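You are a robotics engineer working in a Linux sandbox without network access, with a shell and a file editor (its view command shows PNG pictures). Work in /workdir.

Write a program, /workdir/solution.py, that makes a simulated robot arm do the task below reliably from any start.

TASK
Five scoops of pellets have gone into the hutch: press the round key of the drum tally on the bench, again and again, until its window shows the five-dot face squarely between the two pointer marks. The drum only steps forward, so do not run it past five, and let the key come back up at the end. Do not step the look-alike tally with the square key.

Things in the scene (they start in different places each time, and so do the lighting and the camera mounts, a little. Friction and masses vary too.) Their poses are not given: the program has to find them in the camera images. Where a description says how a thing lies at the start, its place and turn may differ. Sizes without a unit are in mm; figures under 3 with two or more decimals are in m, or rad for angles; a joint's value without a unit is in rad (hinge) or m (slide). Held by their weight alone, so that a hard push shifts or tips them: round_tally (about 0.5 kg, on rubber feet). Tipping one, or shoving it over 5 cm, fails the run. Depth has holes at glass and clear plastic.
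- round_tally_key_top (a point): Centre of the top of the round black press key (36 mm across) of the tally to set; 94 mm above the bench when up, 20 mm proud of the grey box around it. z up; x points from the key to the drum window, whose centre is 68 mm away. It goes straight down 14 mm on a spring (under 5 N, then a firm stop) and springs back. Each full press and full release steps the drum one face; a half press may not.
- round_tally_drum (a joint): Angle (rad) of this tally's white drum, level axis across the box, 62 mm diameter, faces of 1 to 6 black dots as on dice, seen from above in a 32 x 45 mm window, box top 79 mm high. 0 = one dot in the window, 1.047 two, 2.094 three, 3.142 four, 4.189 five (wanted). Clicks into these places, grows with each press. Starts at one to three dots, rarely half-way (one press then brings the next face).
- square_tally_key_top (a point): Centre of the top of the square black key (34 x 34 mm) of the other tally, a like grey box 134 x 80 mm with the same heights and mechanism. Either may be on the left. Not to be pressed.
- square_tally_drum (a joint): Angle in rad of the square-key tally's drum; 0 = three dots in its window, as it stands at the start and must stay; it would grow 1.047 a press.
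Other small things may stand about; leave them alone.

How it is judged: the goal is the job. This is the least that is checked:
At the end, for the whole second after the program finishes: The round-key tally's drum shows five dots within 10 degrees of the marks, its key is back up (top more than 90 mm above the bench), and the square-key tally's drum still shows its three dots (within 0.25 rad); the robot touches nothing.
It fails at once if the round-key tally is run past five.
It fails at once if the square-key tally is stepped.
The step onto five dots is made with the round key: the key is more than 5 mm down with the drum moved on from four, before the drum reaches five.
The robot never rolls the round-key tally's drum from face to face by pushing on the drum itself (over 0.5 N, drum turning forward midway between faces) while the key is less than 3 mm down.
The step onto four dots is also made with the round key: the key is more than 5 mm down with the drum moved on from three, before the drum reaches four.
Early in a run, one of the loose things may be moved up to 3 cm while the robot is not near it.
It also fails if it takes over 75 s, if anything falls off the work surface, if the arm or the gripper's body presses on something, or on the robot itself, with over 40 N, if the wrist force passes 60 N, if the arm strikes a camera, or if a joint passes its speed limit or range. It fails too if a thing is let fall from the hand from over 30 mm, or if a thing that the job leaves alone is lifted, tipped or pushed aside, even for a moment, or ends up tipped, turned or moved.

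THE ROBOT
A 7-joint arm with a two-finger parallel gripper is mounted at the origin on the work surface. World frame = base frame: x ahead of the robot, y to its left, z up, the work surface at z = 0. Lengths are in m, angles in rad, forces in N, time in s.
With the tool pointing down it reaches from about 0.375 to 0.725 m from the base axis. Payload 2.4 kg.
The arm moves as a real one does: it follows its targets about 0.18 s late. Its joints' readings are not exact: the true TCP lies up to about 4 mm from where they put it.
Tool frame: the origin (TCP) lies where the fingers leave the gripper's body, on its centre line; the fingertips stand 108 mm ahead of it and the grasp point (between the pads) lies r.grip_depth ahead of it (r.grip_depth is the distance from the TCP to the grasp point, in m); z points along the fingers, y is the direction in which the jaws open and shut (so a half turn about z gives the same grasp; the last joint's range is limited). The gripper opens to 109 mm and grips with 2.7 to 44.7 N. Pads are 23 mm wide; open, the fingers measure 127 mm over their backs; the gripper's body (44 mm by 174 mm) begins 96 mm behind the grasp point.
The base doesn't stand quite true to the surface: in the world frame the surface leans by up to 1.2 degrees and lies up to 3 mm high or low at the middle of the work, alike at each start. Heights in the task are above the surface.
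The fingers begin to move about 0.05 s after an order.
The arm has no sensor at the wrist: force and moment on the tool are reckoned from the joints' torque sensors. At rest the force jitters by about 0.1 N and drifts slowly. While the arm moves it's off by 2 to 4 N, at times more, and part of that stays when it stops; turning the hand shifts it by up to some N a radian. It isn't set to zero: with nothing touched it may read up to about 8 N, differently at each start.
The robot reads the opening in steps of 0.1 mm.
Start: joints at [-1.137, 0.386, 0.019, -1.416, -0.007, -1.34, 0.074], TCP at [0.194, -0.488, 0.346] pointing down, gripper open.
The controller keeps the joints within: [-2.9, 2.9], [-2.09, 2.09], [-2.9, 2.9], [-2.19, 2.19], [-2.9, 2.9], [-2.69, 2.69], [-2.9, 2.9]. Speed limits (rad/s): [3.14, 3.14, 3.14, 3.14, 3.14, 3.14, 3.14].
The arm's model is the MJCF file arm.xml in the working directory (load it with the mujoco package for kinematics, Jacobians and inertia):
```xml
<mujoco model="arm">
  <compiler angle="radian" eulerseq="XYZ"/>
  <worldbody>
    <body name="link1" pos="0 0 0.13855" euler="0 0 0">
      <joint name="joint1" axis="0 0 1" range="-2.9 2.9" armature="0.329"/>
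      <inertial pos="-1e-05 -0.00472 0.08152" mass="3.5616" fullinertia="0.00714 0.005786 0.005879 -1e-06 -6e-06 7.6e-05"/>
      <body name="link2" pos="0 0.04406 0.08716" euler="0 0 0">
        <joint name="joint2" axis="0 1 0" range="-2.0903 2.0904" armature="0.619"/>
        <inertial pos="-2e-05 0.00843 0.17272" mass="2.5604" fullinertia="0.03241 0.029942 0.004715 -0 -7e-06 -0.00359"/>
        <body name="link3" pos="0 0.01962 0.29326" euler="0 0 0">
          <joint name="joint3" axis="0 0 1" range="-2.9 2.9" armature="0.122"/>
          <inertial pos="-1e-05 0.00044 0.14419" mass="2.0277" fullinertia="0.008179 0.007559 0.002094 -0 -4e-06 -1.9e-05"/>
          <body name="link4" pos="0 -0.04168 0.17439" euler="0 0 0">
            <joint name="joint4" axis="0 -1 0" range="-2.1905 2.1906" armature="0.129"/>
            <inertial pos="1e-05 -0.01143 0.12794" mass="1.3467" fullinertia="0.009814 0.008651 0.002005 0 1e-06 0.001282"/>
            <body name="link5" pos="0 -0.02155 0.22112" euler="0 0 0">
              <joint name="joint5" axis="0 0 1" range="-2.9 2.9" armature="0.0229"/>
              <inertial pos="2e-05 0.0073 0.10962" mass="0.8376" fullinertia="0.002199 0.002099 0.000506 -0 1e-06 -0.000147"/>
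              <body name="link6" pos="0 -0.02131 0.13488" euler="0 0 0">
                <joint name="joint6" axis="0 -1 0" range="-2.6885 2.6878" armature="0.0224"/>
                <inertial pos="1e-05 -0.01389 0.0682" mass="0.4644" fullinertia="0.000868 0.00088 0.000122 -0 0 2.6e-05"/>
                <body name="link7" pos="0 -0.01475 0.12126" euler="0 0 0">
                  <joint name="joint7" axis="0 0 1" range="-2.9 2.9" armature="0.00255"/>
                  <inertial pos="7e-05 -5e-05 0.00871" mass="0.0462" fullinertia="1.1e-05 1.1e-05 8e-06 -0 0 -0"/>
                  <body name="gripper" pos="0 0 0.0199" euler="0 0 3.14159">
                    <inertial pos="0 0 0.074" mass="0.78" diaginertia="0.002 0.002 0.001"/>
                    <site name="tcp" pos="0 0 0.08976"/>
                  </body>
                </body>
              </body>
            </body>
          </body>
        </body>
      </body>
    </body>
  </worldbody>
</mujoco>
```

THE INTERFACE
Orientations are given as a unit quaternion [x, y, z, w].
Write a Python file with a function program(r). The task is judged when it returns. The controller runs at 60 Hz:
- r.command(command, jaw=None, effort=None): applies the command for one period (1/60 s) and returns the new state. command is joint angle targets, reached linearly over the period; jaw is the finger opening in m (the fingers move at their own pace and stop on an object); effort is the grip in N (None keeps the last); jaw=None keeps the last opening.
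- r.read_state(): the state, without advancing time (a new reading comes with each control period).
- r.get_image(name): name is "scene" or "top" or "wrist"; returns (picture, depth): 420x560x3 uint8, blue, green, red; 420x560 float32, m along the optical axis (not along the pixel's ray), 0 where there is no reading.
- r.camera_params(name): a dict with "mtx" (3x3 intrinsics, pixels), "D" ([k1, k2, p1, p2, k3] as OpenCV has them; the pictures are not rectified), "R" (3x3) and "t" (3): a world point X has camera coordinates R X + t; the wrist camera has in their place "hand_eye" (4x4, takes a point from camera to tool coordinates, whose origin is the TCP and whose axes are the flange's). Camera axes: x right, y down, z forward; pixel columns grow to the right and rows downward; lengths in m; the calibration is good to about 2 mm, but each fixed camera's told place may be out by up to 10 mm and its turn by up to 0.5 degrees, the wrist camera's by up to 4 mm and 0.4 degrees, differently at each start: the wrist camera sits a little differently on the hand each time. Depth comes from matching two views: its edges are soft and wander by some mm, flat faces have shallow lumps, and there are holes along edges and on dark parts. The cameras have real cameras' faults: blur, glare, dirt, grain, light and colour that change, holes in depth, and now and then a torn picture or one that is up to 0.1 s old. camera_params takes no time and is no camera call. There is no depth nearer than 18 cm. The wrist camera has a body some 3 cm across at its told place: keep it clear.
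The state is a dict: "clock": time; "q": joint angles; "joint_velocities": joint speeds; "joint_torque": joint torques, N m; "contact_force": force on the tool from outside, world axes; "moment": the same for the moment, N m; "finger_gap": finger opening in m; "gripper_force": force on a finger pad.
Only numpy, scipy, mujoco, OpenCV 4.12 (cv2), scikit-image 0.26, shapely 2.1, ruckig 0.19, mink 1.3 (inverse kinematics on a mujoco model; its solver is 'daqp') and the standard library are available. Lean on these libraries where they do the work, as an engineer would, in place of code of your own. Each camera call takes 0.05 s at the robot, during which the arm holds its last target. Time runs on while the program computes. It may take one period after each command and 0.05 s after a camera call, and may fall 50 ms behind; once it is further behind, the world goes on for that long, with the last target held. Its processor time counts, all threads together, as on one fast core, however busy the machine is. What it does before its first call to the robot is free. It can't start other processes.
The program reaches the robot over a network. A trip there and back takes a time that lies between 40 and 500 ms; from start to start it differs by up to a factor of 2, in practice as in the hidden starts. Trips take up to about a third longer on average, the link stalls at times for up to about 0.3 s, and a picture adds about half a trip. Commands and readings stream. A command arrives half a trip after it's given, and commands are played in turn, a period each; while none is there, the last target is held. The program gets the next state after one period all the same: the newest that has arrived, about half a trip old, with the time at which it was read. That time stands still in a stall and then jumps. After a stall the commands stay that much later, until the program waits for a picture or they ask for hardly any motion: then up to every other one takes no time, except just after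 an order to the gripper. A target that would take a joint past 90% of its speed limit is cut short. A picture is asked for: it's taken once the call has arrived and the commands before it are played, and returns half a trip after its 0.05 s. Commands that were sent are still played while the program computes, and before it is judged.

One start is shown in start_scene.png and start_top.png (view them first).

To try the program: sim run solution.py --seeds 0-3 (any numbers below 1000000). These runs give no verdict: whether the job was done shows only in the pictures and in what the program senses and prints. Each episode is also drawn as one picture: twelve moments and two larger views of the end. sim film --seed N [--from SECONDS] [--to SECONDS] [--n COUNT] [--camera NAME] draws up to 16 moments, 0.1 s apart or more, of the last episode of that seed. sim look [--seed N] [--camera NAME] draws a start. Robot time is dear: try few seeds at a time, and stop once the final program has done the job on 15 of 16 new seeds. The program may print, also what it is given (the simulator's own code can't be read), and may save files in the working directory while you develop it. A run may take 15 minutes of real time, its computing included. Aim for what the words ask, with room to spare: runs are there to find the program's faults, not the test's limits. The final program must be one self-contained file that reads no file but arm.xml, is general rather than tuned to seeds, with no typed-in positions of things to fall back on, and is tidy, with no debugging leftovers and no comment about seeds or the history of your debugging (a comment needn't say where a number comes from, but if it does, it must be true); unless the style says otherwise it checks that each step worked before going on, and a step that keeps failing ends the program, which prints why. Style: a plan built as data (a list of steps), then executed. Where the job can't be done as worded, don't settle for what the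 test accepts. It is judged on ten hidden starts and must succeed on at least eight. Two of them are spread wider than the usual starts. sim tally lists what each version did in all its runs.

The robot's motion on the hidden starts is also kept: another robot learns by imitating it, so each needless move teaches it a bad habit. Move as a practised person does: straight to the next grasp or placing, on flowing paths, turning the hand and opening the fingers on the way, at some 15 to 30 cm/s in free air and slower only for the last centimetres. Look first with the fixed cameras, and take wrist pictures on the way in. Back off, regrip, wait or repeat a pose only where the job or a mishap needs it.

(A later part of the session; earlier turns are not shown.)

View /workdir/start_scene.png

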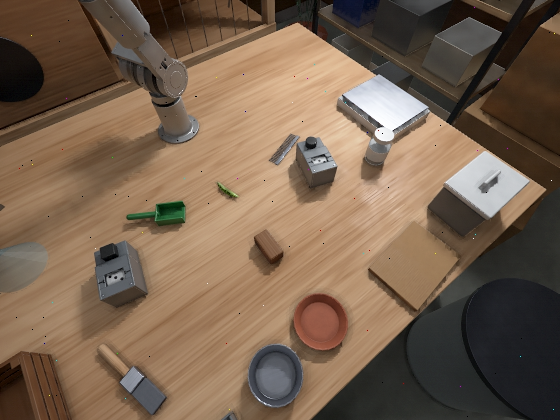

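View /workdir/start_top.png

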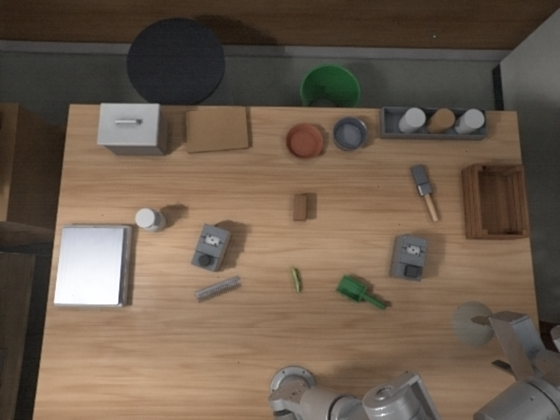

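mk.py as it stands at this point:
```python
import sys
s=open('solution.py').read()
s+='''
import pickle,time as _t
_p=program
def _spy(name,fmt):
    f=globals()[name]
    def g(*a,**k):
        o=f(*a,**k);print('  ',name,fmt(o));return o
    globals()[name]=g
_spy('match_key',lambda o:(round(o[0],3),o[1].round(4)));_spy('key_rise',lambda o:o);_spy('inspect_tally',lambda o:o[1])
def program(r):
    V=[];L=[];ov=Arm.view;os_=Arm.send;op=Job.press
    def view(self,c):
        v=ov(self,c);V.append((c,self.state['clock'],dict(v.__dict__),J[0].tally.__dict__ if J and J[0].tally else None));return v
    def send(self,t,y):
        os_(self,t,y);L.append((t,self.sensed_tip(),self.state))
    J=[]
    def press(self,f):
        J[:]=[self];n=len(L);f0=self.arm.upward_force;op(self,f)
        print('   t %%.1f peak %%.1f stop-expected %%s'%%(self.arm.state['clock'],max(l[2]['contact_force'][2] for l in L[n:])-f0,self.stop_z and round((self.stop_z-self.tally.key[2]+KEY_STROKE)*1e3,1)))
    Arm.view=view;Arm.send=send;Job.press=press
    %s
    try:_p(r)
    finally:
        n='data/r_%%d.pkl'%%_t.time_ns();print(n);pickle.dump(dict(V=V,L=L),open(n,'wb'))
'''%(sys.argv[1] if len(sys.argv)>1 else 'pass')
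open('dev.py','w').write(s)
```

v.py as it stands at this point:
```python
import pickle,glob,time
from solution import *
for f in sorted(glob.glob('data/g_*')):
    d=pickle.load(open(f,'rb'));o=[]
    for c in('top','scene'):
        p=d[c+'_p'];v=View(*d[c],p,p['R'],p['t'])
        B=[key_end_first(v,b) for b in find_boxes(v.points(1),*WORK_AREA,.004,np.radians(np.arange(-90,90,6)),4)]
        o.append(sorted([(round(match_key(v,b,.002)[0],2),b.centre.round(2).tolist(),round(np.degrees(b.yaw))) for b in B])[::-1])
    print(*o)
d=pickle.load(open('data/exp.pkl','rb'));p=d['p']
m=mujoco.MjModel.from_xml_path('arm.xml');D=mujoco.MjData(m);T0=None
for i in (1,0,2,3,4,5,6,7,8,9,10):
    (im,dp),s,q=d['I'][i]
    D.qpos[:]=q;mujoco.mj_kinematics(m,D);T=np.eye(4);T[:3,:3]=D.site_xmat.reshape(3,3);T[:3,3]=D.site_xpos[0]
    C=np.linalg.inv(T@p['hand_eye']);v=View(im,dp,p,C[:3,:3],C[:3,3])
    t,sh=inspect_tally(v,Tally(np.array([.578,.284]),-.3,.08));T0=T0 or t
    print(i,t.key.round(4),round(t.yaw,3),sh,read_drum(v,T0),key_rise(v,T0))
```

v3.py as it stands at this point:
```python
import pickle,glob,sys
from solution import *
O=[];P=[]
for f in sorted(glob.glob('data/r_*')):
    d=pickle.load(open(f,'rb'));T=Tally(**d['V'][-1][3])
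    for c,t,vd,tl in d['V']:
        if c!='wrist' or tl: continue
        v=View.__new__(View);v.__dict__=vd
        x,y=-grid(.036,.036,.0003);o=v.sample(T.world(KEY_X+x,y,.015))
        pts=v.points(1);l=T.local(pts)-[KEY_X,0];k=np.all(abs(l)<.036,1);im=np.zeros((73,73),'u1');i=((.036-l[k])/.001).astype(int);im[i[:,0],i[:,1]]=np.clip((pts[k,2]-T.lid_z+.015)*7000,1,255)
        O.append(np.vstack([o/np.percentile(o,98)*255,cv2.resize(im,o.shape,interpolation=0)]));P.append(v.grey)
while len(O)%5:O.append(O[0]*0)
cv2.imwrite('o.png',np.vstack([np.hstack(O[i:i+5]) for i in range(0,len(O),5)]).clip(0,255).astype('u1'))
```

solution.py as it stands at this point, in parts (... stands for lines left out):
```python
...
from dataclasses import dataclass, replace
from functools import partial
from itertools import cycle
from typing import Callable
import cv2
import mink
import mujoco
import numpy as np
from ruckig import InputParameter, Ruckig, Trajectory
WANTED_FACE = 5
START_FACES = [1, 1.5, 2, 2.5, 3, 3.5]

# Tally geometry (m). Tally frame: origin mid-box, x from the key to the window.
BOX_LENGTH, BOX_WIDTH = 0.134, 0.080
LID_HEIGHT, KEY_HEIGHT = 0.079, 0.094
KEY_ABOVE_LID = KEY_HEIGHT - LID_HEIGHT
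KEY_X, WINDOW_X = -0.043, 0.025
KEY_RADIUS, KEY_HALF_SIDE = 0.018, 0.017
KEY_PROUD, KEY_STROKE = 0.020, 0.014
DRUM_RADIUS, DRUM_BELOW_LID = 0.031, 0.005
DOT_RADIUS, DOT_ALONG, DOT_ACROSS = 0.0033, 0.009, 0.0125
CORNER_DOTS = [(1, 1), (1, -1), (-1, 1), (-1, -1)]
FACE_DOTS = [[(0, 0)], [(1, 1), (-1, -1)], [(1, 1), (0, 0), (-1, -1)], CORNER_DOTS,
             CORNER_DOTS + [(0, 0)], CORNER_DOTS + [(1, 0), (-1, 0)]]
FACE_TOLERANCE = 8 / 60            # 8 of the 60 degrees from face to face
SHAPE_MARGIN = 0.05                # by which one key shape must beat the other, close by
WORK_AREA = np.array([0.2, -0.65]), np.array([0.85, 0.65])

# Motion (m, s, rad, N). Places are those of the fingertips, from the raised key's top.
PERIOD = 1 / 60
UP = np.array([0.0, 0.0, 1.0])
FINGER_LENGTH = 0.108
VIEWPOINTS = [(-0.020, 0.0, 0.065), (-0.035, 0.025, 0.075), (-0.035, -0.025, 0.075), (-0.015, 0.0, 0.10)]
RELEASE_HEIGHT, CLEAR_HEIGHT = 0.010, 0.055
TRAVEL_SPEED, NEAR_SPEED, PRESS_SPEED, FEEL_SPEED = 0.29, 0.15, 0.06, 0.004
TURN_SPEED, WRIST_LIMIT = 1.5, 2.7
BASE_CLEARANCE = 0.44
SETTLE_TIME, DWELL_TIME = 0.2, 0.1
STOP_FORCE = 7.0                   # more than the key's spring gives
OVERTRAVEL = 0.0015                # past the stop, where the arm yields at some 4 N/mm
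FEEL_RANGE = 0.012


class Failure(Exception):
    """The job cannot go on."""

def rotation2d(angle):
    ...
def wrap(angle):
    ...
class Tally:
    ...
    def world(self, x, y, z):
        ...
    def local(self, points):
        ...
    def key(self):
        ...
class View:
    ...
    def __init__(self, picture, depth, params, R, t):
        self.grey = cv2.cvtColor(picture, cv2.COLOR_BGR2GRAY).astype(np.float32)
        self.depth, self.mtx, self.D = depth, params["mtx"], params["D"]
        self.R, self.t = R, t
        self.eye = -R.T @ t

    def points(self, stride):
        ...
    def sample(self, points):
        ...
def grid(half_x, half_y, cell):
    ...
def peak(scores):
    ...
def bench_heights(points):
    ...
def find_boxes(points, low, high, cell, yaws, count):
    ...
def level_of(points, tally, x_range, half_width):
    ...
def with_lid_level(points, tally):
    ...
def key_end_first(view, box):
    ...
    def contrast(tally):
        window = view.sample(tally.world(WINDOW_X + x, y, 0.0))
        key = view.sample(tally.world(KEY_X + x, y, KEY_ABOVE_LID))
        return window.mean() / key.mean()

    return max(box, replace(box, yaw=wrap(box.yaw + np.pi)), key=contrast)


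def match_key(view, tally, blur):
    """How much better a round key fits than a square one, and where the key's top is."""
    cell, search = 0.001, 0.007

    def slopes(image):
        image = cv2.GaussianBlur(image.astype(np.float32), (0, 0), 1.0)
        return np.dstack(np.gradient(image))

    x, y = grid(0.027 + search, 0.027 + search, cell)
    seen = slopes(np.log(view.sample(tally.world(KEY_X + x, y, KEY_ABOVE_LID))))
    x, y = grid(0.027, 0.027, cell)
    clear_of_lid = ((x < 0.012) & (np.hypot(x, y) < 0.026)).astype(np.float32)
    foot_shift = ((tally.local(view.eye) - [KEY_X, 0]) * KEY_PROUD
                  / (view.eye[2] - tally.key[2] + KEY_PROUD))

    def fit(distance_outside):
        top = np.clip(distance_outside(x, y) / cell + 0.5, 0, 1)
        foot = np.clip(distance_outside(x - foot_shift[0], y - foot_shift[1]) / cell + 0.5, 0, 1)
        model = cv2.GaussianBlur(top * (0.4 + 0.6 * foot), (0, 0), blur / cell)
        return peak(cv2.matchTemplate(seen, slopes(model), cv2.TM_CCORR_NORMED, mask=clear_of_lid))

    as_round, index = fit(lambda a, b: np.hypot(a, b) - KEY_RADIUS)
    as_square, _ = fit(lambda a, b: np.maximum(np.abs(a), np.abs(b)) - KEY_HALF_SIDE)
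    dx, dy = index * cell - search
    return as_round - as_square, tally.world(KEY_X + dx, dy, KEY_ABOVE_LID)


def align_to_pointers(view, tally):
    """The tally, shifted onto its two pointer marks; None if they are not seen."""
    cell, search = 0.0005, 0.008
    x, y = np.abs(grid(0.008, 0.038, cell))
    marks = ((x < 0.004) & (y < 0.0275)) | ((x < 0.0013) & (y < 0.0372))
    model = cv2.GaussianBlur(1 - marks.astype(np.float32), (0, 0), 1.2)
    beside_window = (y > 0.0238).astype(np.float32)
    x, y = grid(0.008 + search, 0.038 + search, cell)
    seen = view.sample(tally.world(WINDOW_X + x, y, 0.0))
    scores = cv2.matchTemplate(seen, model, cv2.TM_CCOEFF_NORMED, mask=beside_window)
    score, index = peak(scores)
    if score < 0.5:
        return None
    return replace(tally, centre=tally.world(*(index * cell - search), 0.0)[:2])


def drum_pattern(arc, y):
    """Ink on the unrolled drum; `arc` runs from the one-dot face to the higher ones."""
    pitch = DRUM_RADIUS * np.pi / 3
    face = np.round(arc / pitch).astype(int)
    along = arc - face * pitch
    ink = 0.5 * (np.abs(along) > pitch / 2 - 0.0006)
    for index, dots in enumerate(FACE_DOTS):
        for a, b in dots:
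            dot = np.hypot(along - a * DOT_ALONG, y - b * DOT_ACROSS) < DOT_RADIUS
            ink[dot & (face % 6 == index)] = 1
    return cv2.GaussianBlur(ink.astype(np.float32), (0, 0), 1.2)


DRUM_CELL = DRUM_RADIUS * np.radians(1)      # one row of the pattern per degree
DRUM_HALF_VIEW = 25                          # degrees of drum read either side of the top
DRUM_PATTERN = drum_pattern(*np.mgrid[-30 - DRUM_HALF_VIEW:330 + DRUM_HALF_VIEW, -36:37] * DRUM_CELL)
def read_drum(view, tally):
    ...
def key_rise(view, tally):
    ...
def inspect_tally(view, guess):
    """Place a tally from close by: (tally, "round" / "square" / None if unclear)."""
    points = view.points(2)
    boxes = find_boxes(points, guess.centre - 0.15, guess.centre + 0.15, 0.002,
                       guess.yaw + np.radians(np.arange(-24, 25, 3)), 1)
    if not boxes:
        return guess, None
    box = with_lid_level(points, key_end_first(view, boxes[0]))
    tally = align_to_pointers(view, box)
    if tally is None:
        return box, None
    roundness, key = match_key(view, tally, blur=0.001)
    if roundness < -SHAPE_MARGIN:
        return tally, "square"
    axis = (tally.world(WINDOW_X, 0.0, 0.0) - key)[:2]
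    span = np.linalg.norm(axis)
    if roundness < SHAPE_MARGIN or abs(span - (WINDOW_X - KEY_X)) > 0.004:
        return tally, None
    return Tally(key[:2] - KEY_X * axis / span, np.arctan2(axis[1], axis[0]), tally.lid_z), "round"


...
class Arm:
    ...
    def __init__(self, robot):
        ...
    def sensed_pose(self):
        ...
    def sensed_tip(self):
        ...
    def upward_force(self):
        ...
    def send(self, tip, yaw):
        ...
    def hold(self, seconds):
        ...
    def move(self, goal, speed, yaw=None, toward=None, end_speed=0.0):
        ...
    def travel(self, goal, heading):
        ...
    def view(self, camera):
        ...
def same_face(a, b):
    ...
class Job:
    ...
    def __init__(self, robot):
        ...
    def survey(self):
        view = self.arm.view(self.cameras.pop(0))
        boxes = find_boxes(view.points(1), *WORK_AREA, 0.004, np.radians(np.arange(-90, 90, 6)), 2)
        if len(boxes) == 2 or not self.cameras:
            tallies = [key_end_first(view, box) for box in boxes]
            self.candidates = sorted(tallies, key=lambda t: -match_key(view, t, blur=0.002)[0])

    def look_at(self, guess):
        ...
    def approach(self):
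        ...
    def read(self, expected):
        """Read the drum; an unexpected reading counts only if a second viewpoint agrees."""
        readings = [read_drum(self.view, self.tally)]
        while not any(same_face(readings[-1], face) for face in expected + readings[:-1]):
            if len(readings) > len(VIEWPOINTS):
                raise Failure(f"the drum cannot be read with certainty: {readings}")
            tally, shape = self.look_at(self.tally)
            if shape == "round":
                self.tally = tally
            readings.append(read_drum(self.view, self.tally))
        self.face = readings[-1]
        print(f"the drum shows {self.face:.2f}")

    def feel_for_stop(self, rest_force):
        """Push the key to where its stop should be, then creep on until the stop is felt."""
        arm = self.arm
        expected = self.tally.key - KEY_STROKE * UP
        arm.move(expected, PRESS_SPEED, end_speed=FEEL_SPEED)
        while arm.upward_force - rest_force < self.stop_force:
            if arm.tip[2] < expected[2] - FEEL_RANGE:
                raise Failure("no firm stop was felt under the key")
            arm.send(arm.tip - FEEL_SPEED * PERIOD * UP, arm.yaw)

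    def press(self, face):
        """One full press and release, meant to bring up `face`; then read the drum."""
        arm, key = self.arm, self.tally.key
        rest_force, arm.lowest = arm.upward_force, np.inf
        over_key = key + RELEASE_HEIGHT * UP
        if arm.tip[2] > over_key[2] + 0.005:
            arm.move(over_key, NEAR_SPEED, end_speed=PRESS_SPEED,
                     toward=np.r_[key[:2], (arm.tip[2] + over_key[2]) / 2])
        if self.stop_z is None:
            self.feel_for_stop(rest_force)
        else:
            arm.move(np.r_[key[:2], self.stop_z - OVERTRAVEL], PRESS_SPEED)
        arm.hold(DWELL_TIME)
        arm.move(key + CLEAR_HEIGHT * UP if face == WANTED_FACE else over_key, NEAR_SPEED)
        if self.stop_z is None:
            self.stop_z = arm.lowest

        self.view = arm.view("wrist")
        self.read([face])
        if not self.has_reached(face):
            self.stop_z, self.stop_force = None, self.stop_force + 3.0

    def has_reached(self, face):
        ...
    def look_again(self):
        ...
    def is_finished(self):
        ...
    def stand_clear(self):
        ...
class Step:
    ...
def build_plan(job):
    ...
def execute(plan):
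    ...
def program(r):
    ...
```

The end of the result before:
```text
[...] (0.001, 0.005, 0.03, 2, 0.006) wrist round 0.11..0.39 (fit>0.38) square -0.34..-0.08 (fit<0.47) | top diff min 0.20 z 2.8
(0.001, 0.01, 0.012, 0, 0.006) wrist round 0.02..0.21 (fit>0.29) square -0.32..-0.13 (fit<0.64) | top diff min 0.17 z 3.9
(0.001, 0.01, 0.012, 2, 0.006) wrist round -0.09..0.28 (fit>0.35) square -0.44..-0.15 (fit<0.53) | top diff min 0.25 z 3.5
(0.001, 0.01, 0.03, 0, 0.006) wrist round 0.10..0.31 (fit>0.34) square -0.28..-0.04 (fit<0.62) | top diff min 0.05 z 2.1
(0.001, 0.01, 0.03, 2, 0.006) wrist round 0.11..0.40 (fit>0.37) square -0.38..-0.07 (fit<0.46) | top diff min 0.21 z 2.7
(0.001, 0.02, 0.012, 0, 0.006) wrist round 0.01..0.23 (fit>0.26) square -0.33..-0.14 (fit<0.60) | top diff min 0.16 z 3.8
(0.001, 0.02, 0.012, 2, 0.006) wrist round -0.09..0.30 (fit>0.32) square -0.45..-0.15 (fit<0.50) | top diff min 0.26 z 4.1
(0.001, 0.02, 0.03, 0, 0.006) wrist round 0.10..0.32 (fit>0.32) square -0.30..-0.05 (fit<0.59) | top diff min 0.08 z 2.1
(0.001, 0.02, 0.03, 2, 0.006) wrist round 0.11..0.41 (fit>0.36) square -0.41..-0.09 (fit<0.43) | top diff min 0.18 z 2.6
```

```bash
cd /workdir; python - <<'E'
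s=open('solution.py').read()
a=s.index('def match_key');b=s.index('def align_to_pointers')
s=s[:a]+'''def edge_directions(image):
    """Edge direction at each pixel as a doubled-angle vector; faint and strong edges count alike."""
    gx, gy = np.gradient(cv2.GaussianBlur(image.astype(np.float32), (0, 0), 1.0))
    return np.dstack([gx * gx - gy * gy, 2 * gx * gy]) / (gx * gx + gy * gy + 0.005 ** 2)[..., None]


def match_key(view, tally):
    """How much better a round key fits than a square one, and where a round key's top is.

    The outlines are compared on the diagonals, where they differ and the box's edges do not help.
    """
    cell, half, search, bevel = 0.0005, 0.022, 0.006, 0.0005
    x, y = grid(half + search, half + search, cell)
    seen = edge_directions(np.log(view.sample(tally.world(KEY_X + x, y, KEY_ABOVE_LID))))
    x, y = grid(half, half, cell)

    def fit(outside):
        weight = np.exp(-0.5 * ((outside + bevel) / 0.001) ** 2) * np.sin(2 * np.arctan2(y, x)) ** 2
        model = edge_directions(outside / cell) * (weight / weight.sum())[..., None]
        return peak(cv2.matchTemplate(seen, model.astype(np.float32), cv2.TM_CCORR))

    as_round, index = fit(np.hypot(x, y) - KEY_RADIUS)
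    as_square, _ = fit(np.maximum(np.abs(x), np.abs(y)) - KEY_HALF_SIDE)
    dx, dy = index * cell - search
    return as_round - as_square, tally.world(KEY_X + dx, dy, KEY_ABOVE_LID)


'''+s[b:]
s=s.replace(', blur=0.001)',')').replace(', blur=0.002)',')').replace('SHAPE_MARGIN = 0.05','SHAPE_MARGIN = 0.07').replace('KEY_PROUD, KEY_STROKE = 0.020, 0.014','KEY_STROKE = 0.014').replace("        self.eye = -R.T @ t\n","").replace('OVERTRAVEL = 0.0015','OVERTRAVEL = 0.002 ')
open('solution.py','w').write(s)
s=open('v4.py').read();s=s[:s.index("for f in sorted(glob.glob('data/g_*'))")]+'''
for n in W:
  for v,T in W[n]:
    r,k=match_key(v,T);print(n,round(r,2),((T.local(k)-[KEY_X,0])*1e3).round(1),inspect_tally(v,T)[1],read_drum(v,T))
'''
open('v6.py','w').write(s)
E
python v6.py; python mk.py; sim run dev.py --seeds 20-23 | grep -v drawn
```

```text
ro 0.22 [1. 0.] round 3.0
ro 0.28 [0.5 0.5] round 2.0166666666666666
ro 0.24 [ 1. -2.] round 1.0
ro 0.22 [ 1. -2.] round 1.0
ro 0.3 [1. 1.] round None
ro 0.19 [1. 1.] round 1.0
ro 0.27 [ 2. -2.] round None
ro 0.23 [1.  0.5] round 0.9833333333333333
ro 0.22 [0.5 0.5] round None
ro 0.27 [1.  0.5] round 0.9833333333333333
ro 0.28 [ 0.5 -0.5] round 2.0166666666666666
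ro 0.2 [ 0.  -1.5] round None
ro 0.19 [ 5.5 -5. ] None 3.0
ro 0.29 [0.5 0.5] round 2.0166666666666666
sq -0.31 [-1.  -1.5] square 3.0166666666666666
sq -0.31 [ 0.5 -2. ] square 3.0166666666666666
sq -0.17 [-1.5 -2.5] square 3.0
sq -0.33 [-1.5 -1.5] square 3.0
sq -0.35 [6.  2.5] square 3.0
sq -0.29 [-1.  3.] square 3.0
sq -0.38 [-0.5  1.5] square 3.0
sq -0.33 [ 0.5 -2. ] square 3.0
seed 20: ran (12.62 s, 0.23 s of it while the program computed)
  peaks (forces smoothed over 0.04 s; joint_speed as a share of its limit): {'wrist_N': 16.57, 'joint_speed': 0.18}
  printed:
       match_key (-0.058, array([0.4402, 0.2639, 0.0917]))
       match_key (0.411, array([ 0.504 , -0.2698,  0.0975]))
       match_key (0.214, array([ 0.5047, -0.2909,  0.0919]))
       inspect_tally round
    the drum shows 2.00
    the drum shows 2.98
       t 7.1 peak 15.7 stop-expected -1.2
    the drum shows 4.00
       t 9.0 peak 9.2 stop-expected -1.2
    the drum shows 5.00
       t 11.1 peak 9.3 stop-expected -1.2
       key_rise 0.01601841828360588
    done: five dots between the pointers, key up
    data/r_1799214878176236167.pkl
seed 21: ran (14.05 s, 0.28 s of it while the program computed)
  peaks (forces smoothed over 0.04 s; joint_speed as a share of its limit): {'wrist_N': 14.99, 'joint_speed': 0.21}
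  printed:
       match_key (0.307, array([0.6127, 0.1502, 0.101 ]))
       match_key (-0.236, array([ 0.5365, -0.0367,  0.1007]))
       match_key (0.325, array([0.6278, 0.1127, 0.0886]))
       inspect_tally round
    the drum shows 2.00
    the drum shows 3.02
       t 8.4 peak 14.9 stop-expected 0.0
    the drum shows 4.00
       t 10.3 peak 5.8 stop-expected 0.0
    the drum shows 5.00
       t 12.5 peak 9.1 stop-expected 0.0
       key_rise 0.015902935775333485
    done: five dots between the pointers, key up
    data/r_1799214882664144951.pkl
seed 22: ran (14.36 s, 0.34 s of it while the program computed)
  peaks (forces smoothed over 0.04 s; joint_speed as a share of its limit): {'wrist_N': 20.0, 'joint_speed': 0.17}
  printed:
       match_key (-0.305, array([0.5757, 0.1894, 0.0857]))
       match_key (0.351, array([ 0.5497, -0.1424,  0.0872]))
       match_key (0.301, array([ 0.5564, -0.1448,  0.0885]))
       inspect_tally round
    the drum shows 2.02
       match_key (0.278, array([ 0.5707, -0.1549,  0.0889]))
       inspect_tally round
    the drum shows 3.02
       t 8.3 peak 17.9 stop-expected 0.8
    the drum shows 4.00
       t 10.9 peak 10.9 stop-expected 0.8
    the drum shows 5.00
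       t 12.8 peak 8.9 stop-expected 0.8
       key_rise 0.015686207649599937
    done: five dots between the pointers, key up
    data/r_1799214880463588983.pkl
seed 23: ran (14.42 s, 0.28 s of it while the program computed)
  peaks (forces smoothed over 0.04 s; joint_speed as a share of its limit): {'wrist_N': 18.01, 'joint_speed': 0.2}
  printed:
       match_key (0.219, array([0.4712, 0.3554, 0.0904]))
       match_key (-0.207, array([ 0.6358, -0.1165,  0.0879]))
       match_key (0.322, array([0.4835, 0.3418, 0.0916]))
       inspect_tally round
    the drum shows 2.00
    the drum shows 3.00
       t 8.9 peak 17.4 stop-expected -2.2
    the drum shows 4.00
       t 10.8 peak 10.0 stop-expected -2.2
    the drum shows 5.00
       t 12.8 peak 10.1 stop-expected -2.2
       key_rise 0.016198553082929168
    done: five dots between the pointers, key up
    data/r_1799214880702867838.pkl
4 run
```

```bash
cd /workdir; sim film --seed 22 --from 2.6 --to 7.6 --n 16 --camera wrist; cat > v7.py <<'E'
s=open('v4.py').read();exec(s[:s.index("for f in sorted(glob.glob('data/g_*'))")])
O=[]
def dbg(view,tally):
    tally = align_to_pointers(view, with_lid_level(view.points(3), tally))
    arc, y = grid(DRUM_HALF_VIEW * DRUM_CELL, 0.0175, DRUM_CELL)
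    angle = arc / DRUM_RADIUS
    seen = view.sample(tally.world(WINDOW_X + DRUM_RADIUS * np.sin(angle), y,DRUM_RADIUS * (np.cos(angle) - 1) - DRUM_BELOW_LID))
    seen = cv2.medianBlur(seen, 5)
    white = cv2.morphologyEx(seen, cv2.MORPH_CLOSE, np.ones((17, 17), np.uint8))
    scores = cv2.matchTemplate(DRUM_PATTERN, 1 - seen / white, cv2.TM_CCOEFF_NORMED).max(axis=1)
    best = scores.argmax()
    rival = scores[np.abs(wrap(np.radians(np.arange(360) - best))) > np.radians(20)].max()
    o=cv2.resize(np.vstack([seen,255*seen/white,255-255*DRUM_PATTERN[best:best+51,4:-4]]),None,fx=2.5,fy=2.5)
    cv2.putText(o,'%.2f %.2f'%(scores[best],rival),(3,o.shape[0]-5),0,.6,100,2);O.append(o)
for v,T in W['ro']:dbg(v,T)
while len(O)%10:O.append(O[0]*0)
cv2.imwrite('o.png',np.vstack([np.hstack(O[i:i+10]) for i in range(0,len(O),10)]).clip(0,255).astype('u1'))
d=pickle.load(open('data/r_1799214880463588983.pkl','rb'))
for c,t,vd,tl in d['V'][1:]:
    print(t,inspect_tally(mv(vd),Tally(**d['V'][-1][3])))
for t,m,s in d['L'][120:360:8]:print(round(s['clock'],2),t.round(4),m.round(4),s['contact_force'].round(1))
E
python v7.py
```

View /workdir/o.png

```bash
cd /workdir; ls -t pics | head -3
```

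```text
picture: /workdir/pics/part_1_22.png
3.6583 (Tally(centre=array([ 0.59904749, -0.14983059]), yaw=np.float64(-0.11207256378635083), lid_z=np.float64(0.07343245735506021)), 'round')
6.7583 (Tally(centre=array([ 0.59442615, -0.16106059]), yaw=np.float64(-0.17183971327734565), lid_z=np.float64(0.07966518195196101)), None)
8.3417 (Tally(centre=array([ 0.61355897, -0.16000425]), yaw=np.float64(-0.1268326443842065), lid_z=np.float64(0.07392500193353921)), 'round')
10.8583 (Tally(centre=array([ 0.62642615, -0.16306059]), yaw=np.float64(-0.11947983571751576), lid_z=np.float64(0.08224080533711206)), None)
12.7917 (Tally(centre=array([ 0.61896756, -0.16034077]), yaw=np.float64(-0.08918607579874063), lid_z=np.float64(0.08225419895253962)), 'round')
2.6 [ 0.5199 -0.161   0.1597] [ 0.4232 -0.2556  0.199 ] [-0.3 -3.8 -2.7]
2.73 [ 0.5318 -0.149   0.154 ] [ 0.4474 -0.2311  0.1905] [-0.4 -3.2 -3.4]
2.85 [ 0.5353 -0.1454  0.1523] [ 0.4686 -0.2098  0.1824] [-0.3 -3.7 -3.4]
2.98 [ 0.5353 -0.1454  0.1522] [ 0.491  -0.187   0.1731] [ 0.7 -3.  -3.2]
3.76 [ 0.5354 -0.1454  0.1522] [ 0.5342 -0.1464  0.1524] [ 1.3 -2.7 -3.1]
3.88 [ 0.5388 -0.1453  0.1476] [ 0.5344 -0.1471  0.1523] [ 1.6 -3.  -3.9]
4.02 [ 0.5479 -0.145   0.1325] [ 0.5346 -0.1472  0.1523] [ 1.4 -3.  -3.3]
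4.13 [ 0.5547 -0.1449  0.1139] [ 0.5349 -0.1464  0.1523] [ 1.3 -2.9 -3. ]
4.29 [ 0.5564 -0.1448  0.1005] [ 0.5366 -0.1458  0.1507] [ 1.1 -2.5 -2.3]
4.39 [ 0.5564 -0.1448  0.0925] [ 0.541  -0.1456  0.1447] [ 0.8 -3.7 -2.3]
4.55 [ 0.5564 -0.1448  0.0846] [ 0.5499 -0.1449  0.1279] [ 0.8 -3.6 -3.6]
4.69 [ 0.5564 -0.1448  0.0769] [ 0.5569 -0.1448  0.113 ] [ 1.1 -2.9 -2.8]
4.69 [ 0.5564 -0.1448  0.0744] [ 0.5569 -0.1448  0.113 ] [ 1.1 -2.9 -2.8]
4.69 [ 0.5564 -0.1448  0.0739] [ 0.5569 -0.1448  0.113 ] [ 1.1 -2.9 -2.8]
5.05 [ 0.5564 -0.1448  0.0733] [ 0.5564 -0.1447  0.0877] [ 1.2 -2.4 -1.4]
5.22 [ 0.5564 -0.1448  0.0728] [ 0.5564 -0.1447  0.0852] [ 0.8 -2.1 -0.9]
5.29 [ 0.5564 -0.1448  0.0723] [ 0.5564 -0.1447  0.083 ] [ 0.3 -3.2 -1.1]
5.47 [ 0.5564 -0.1448  0.0717] [ 0.5563 -0.1447  0.0761] [-0.1 -2.5  3.8]
5.6 [ 0.5564 -0.1448  0.0717] [ 0.5564 -0.1447  0.076 ] [-1.9 -2.4  7.8]
5.75 [ 0.5564 -0.1448  0.0759] [ 0.5564 -0.1447  0.0759] [-2.5 -2.  10.4]
5.89 [ 0.5564 -0.1448  0.0896] [ 0.5564 -0.1447  0.0758] [-3.1 -2.  12.6]
6.03 [ 0.5564 -0.1448  0.0981] [ 0.5564 -0.1447  0.0757] [-4.  -1.8 14.5]
6.87 [ 0.5563 -0.1447  0.0988] [ 0.5557 -0.1444  0.0973] [ 1.9 -3.3 -4.5]
7.0 [ 0.5542 -0.1428  0.1072] [ 0.556  -0.1447  0.0979] [ 1.6 -2.7 -4.3]
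7.12 [ 0.548  -0.1372  0.1281] [ 0.556  -0.1452  0.0982] [ 1.  -3.  -4.3]
7.25 [ 0.5377 -0.128   0.1522] [ 0.5561 -0.1452  0.0984] [ 1.1 -2.7 -4.5]
7.25 [ 0.5275 -0.1189  0.1628] [ 0.5561 -0.1452  0.0984] [ 1.1 -2.7 -4.5]
7.54 [ 0.5244 -0.116   0.1635] [ 0.552  -0.1422  0.1144] [ 0.4 -3.9 -3.6]
7.67 [ 0.5244 -0.116   0.1635] [ 0.5505 -0.1393  0.1212] [ 1.3 -2.  -5.5]
8.42 [ 0.5245 -0.1161  0.1634] [ 0.5245 -0.1149  0.1633] [ 1.5 -3.  -3.8]
```

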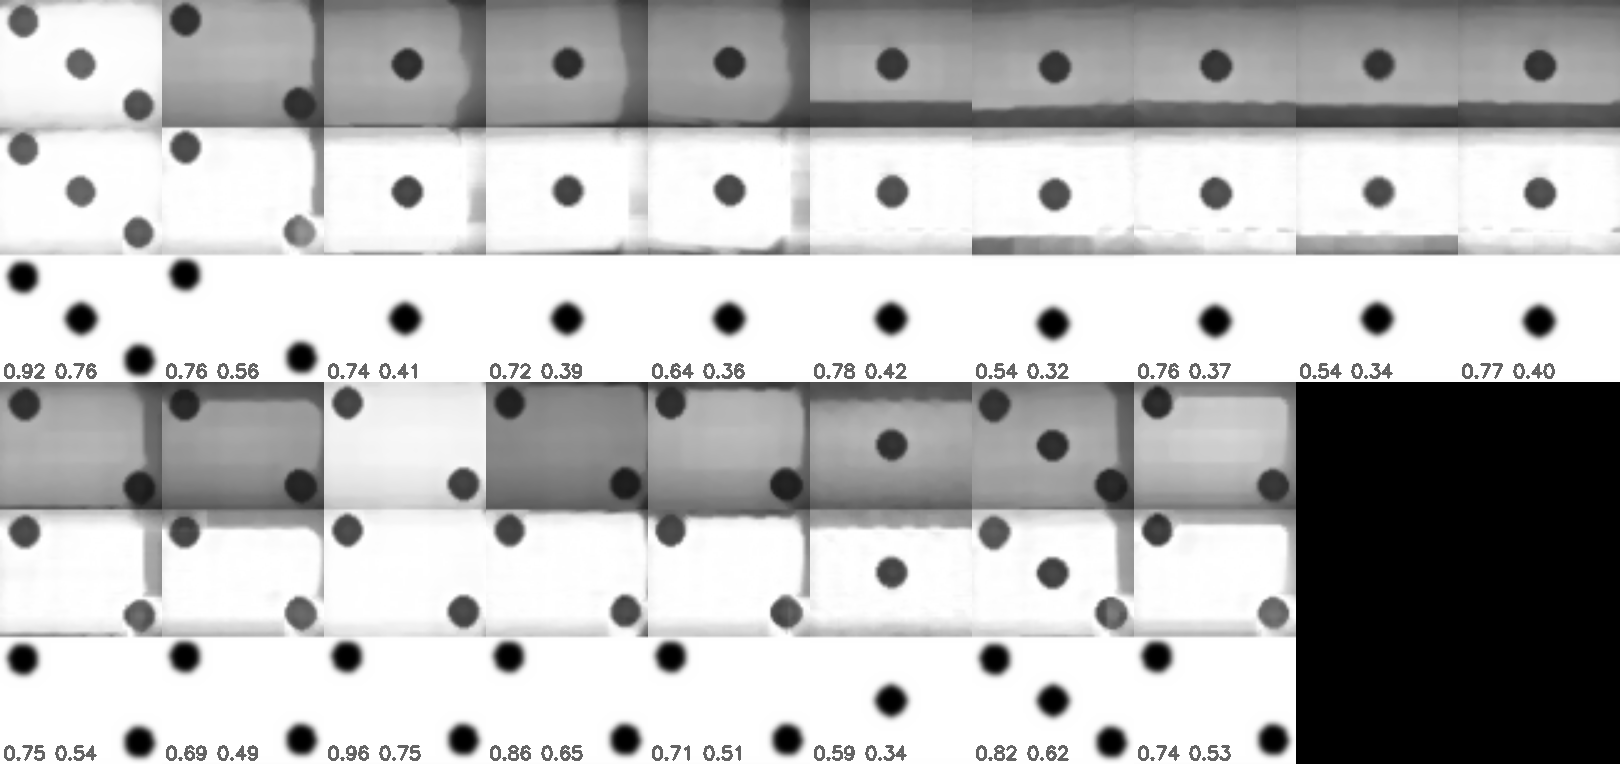

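```text
part_1_22.png
film_27_23.png
film_27_22.png
```

View /workdir/pics/part_1_22.png

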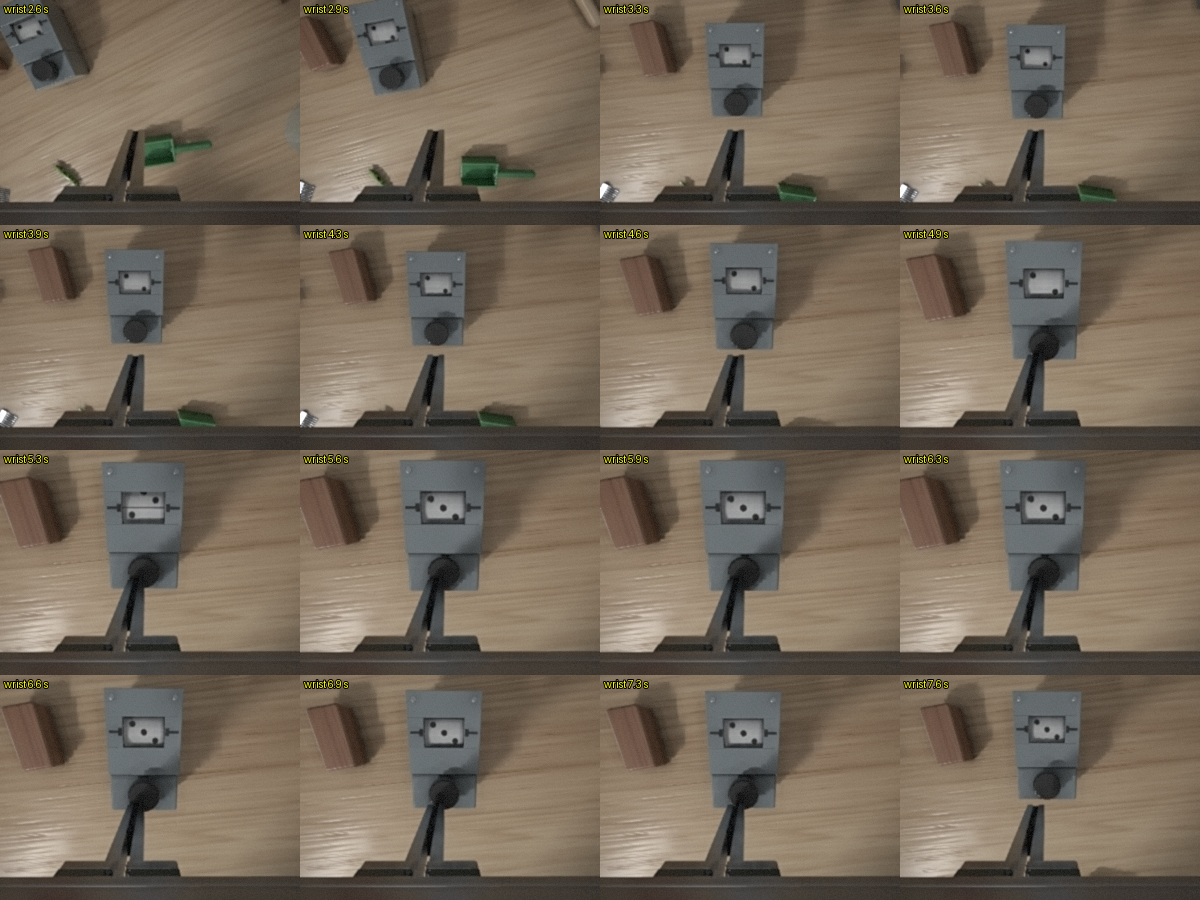

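```bash
cd /workdir; sim film --seed 22 --from 3.7 --to 5.2 --n 16 --camera wrist; ls -t pics | head -1; cp pics/$(ls -t pics | head -1) o.png
```

View /workdir/o.png

```text
picture: /workdir/pics/part_2_22.png
part_2_22.png
```

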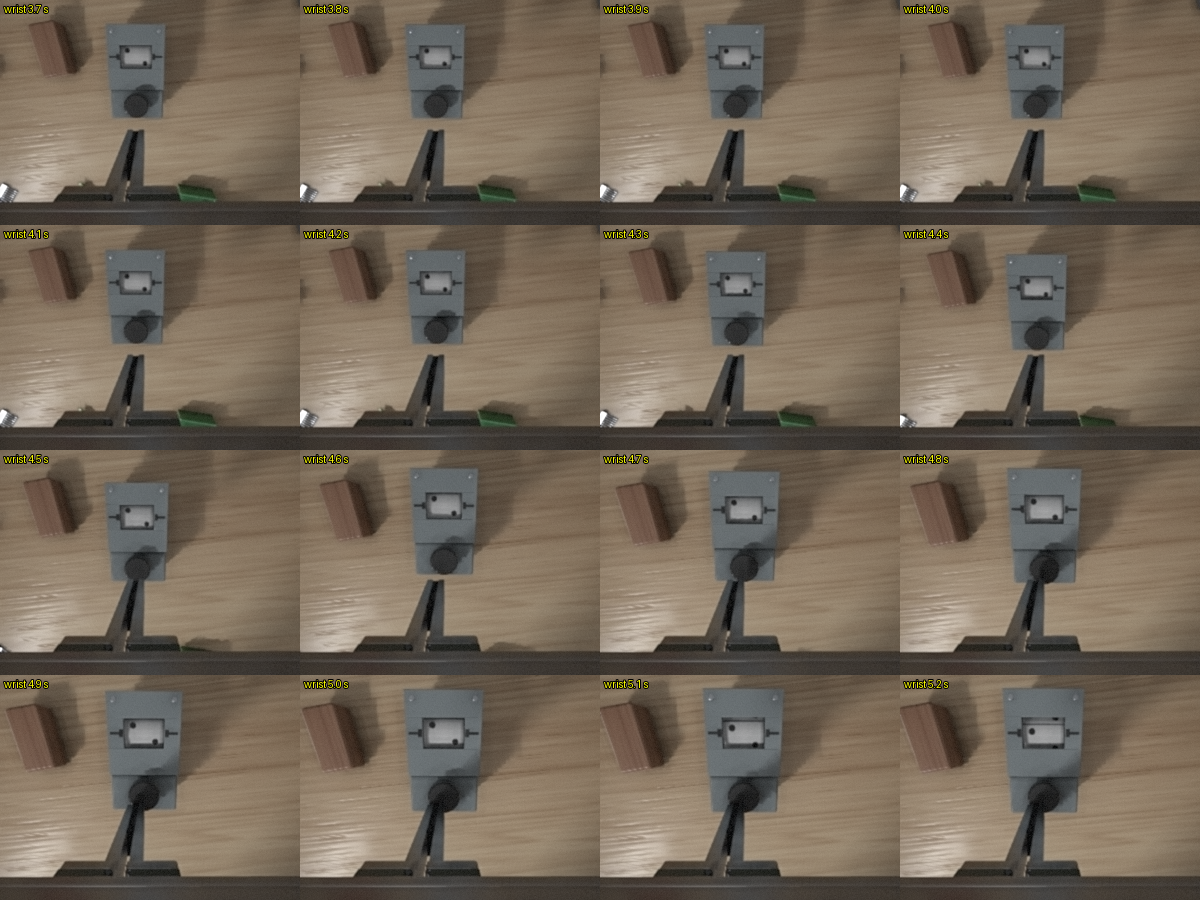

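```bash
cd /workdir; python - <<'E'
s=open('solution.py').read()
def R(a,b):
    global s
    assert a in s,a
    s=s.replace(a,b)
R('''    white = cv2.morphologyEx(seen, cv2.MORPH_CLOSE, np.ones((17, 17), np.uint8))
''','''    # Dots are short both ways; the window's shadow is a long band and stays in the background.
    white = np.minimum(*(cv2.morphologyEx(seen, cv2.MORPH_CLOSE, np.ones(line, np.uint8))
                         for line in ((1, 19), (19, 1))))
''')
R("ink = 0.5 * (np.abs(along) > pitch / 2 - 0.0006)","ink = np.zeros(arc.shape, np.float32)")
R("cv2.GaussianBlur(ink.astype(np.float32),","cv2.GaussianBlur(ink,")
R('''                self.tally = tally
''','''                self.tally, self.stop_z = tally, None
''')
R('''        """Push the key to where its stop should be, then creep on until the stop is felt."""''','''        """Push the key to where its stop should be, then creep on; True once the stop is felt."""''')
R('''                raise Failure("no firm stop was felt under the key")
            arm.send(arm.tip - FEEL_SPEED * PERIOD * UP, arm.yaw)
''','''                return False
            arm.send(arm.tip - FEEL_SPEED * PERIOD * UP, arm.yaw)
        return True
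''')
R('''        if self.stop_z is None:
            self.feel_for_stop(rest_force)
        else:
''','''        felt = False
        if self.stop_z is None:
            felt = self.feel_for_stop(rest_force)
        else:
''')
R('''        if self.stop_z is None:
            self.stop_z = arm.lowest''','''        if felt:
            self.stop_z = arm.lowest''')
open('solution.py','w').write(s)
s=open('v7.py').read().replace("white = cv2.morphologyEx(seen, cv2.MORPH_CLOSE, np.ones((17, 17), np.uint8))","white = np.minimum(*(cv2.morphologyEx(seen, cv2.MORPH_CLOSE, np.ones(line, np.uint8)) for line in ((1, 19), (19, 1))))")
s=s[:s.index("while len(O)")]+'''
for f in sorted(glob.glob('data/r_*')):
    d=pickle.load(open(f,'rb'));dbg(mv(d['V'][-1][2]),Tally(**d['V'][-1][3]))
while len(O)%10:O.append(O[0]*0)
cv2.imwrite('o.png',np.vstack([np.hstack(O[i:i+10]) for i in range(0,len(O),10)]).clip(0,255).astype('u1'))
'''
open('v7.py','w').write(s)
E
python v7.py
cat > inj.sh <<'E'
python mk.py "
    def press2(self,f,first=[1]):
        if first:
            first.pop();self.tally=replace(self.tally,centre=self.tally.world($2,$3,0.)[:2])
        press(self,f)
    Job.press=press2"
sim run dev.py --seeds $1 | grep -v -e drawn -e '1 run'
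E
bash inj.sh 24 -0.030 0; bash inj.sh 25 0.030 0;  bash inj.sh 26 0 0.027; bash inj.sh 27 -0.018 -0.018
```

View /workdir/o.png

```text
seed 24: ran (14.13 s, 0.34 s of it while the program computed)
  peaks (forces smoothed over 0.04 s; joint_speed as a share of its limit): {'wrist_N': 36.16, 'joint_speed': 0.17}
  printed:
       match_key (-0.298, array([0.4321, 0.2948, 0.0851]))
       match_key (0.365, array([ 0.4685, -0.1185,  0.0843]))
       match_key (0.222, array([ 0.4731, -0.1493,  0.0874]))
       inspect_tally round
    the drum shows 3.00
       match_key (0.232, array([ 0.4654, -0.1516,  0.0905]))
       inspect_tally round
    the drum shows 4.00
       t 8.8 peak 34.0 stop-expected None
    the drum shows 5.00
       t 12.6 peak 22.2 stop-expected 0.3
       key_rise 0.015728766793131524
    done: five dots between the pointers, key up
    data/r_1799214994761148315.pkl
seed 25: ran (22.94 s, 0.4 s of it while the program computed)
  peaks (forces smoothed over 0.04 s; joint_speed as a share of its limit): {'wrist_N': 22.38, 'joint_speed': 0.22}
  printed:
       match_key (0.13, array([0.4258, 0.0718, 0.0856]))
       match_key (-0.205, array([ 0.484 , -0.318 ,  0.0876]))
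       match_key (0.27, array([0.4388, 0.0755, 0.0913]))
       inspect_tally round
    the drum shows 1.00
       match_key (0.337, array([0.4536, 0.0627, 0.0912]))
       inspect_tally round
    the drum shows 2.00
       t 10.1 peak 19.1 stop-expected None
    the drum shows 3.00
       t 13.7 peak 20.5 stop-expected -0.6
       match_key (0.223, array([0.4536, 0.0639, 0.0918]))
       inspect_tally round
    the drum shows 4.00
       t 17.4 peak 4.1 stop-expected None
    the drum shows 5.00
       t 21.4 peak 21.3 stop-expected -1.3
       key_rise 0.015940330586733942
    done: five dots between the pointers, key up
    data/r_1799215029166931663.pkl
seed 26: ran (26.18 s, 0.4 s of it while the program computed)
  peaks (forces smoothed over 0.04 s; joint_speed as a share of its limit): {'wrist_N': 19.73, 'joint_speed': 0.19}
  printed:
       match_key (0.356, array([0.4751, 0.1098, 0.0861]))
       match_key (-0.15, array([ 0.4768, -0.3023,  0.0866]))
       match_key (0.228, array([0.4862, 0.1065, 0.091 ]))
       inspect_tally round
    the drum shows 1.00
       match_key (0.299, array([0.5041, 0.1182, 0.0911]))
       inspect_tally round
       match_key (0.178, array([0.5074, 0.1202, 0.0918]))
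       inspect_tally round
    the drum shows 1.02
       t 11.8 peak 18.3 stop-expected None
    the drum shows 2.00
       t 15.5 peak 18.9 stop-expected -2.0
    the drum shows 2.98
       t 17.3 peak 12.1 stop-expected -2.0
       match_key (0.268, array([0.5053, 0.1189, 0.0922]))
       inspect_tally round
    the drum shows 4.00
       t 20.6 peak 12.4 stop-expected None
    the drum shows 5.00
       t 24.7 peak 19.0 stop-expected -2.3
       key_rise 0.015992383697373602
    done: five dots between the pointers, key up
    data/r_1799215067071769580.pkl
seed 27: ran (14.21 s, 0.29 s of it while the program computed)
  peaks (forces smoothed over 0.04 s; joint_speed as a share of its limit): {'wrist_N': 22.12, 'joint_speed': 0.17}
  printed:
       match_key (0.213, array([ 0.4944, -0.147 ,  0.0912]))
       match_key (-0.394, array([0.5499, 0.2358, 0.0874]))
       match_key (0.304, array([ 0.5017, -0.1751,  0.0885]))
       inspect_tally round
    the drum shows 3.00
       match_key (0.189, array([ 0.499 , -0.1731,  0.0897]))
       inspect_tally round
    the drum shows 4.00
       t 8.9 peak 19.9 stop-expected None
    the drum shows 5.00
       t 12.7 peak 23.1 stop-expected 0.8
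       key_rise 0.015640797415804625
    done: five dots between the pointers, key up
    data/r_1799215089174115778.pkl
```

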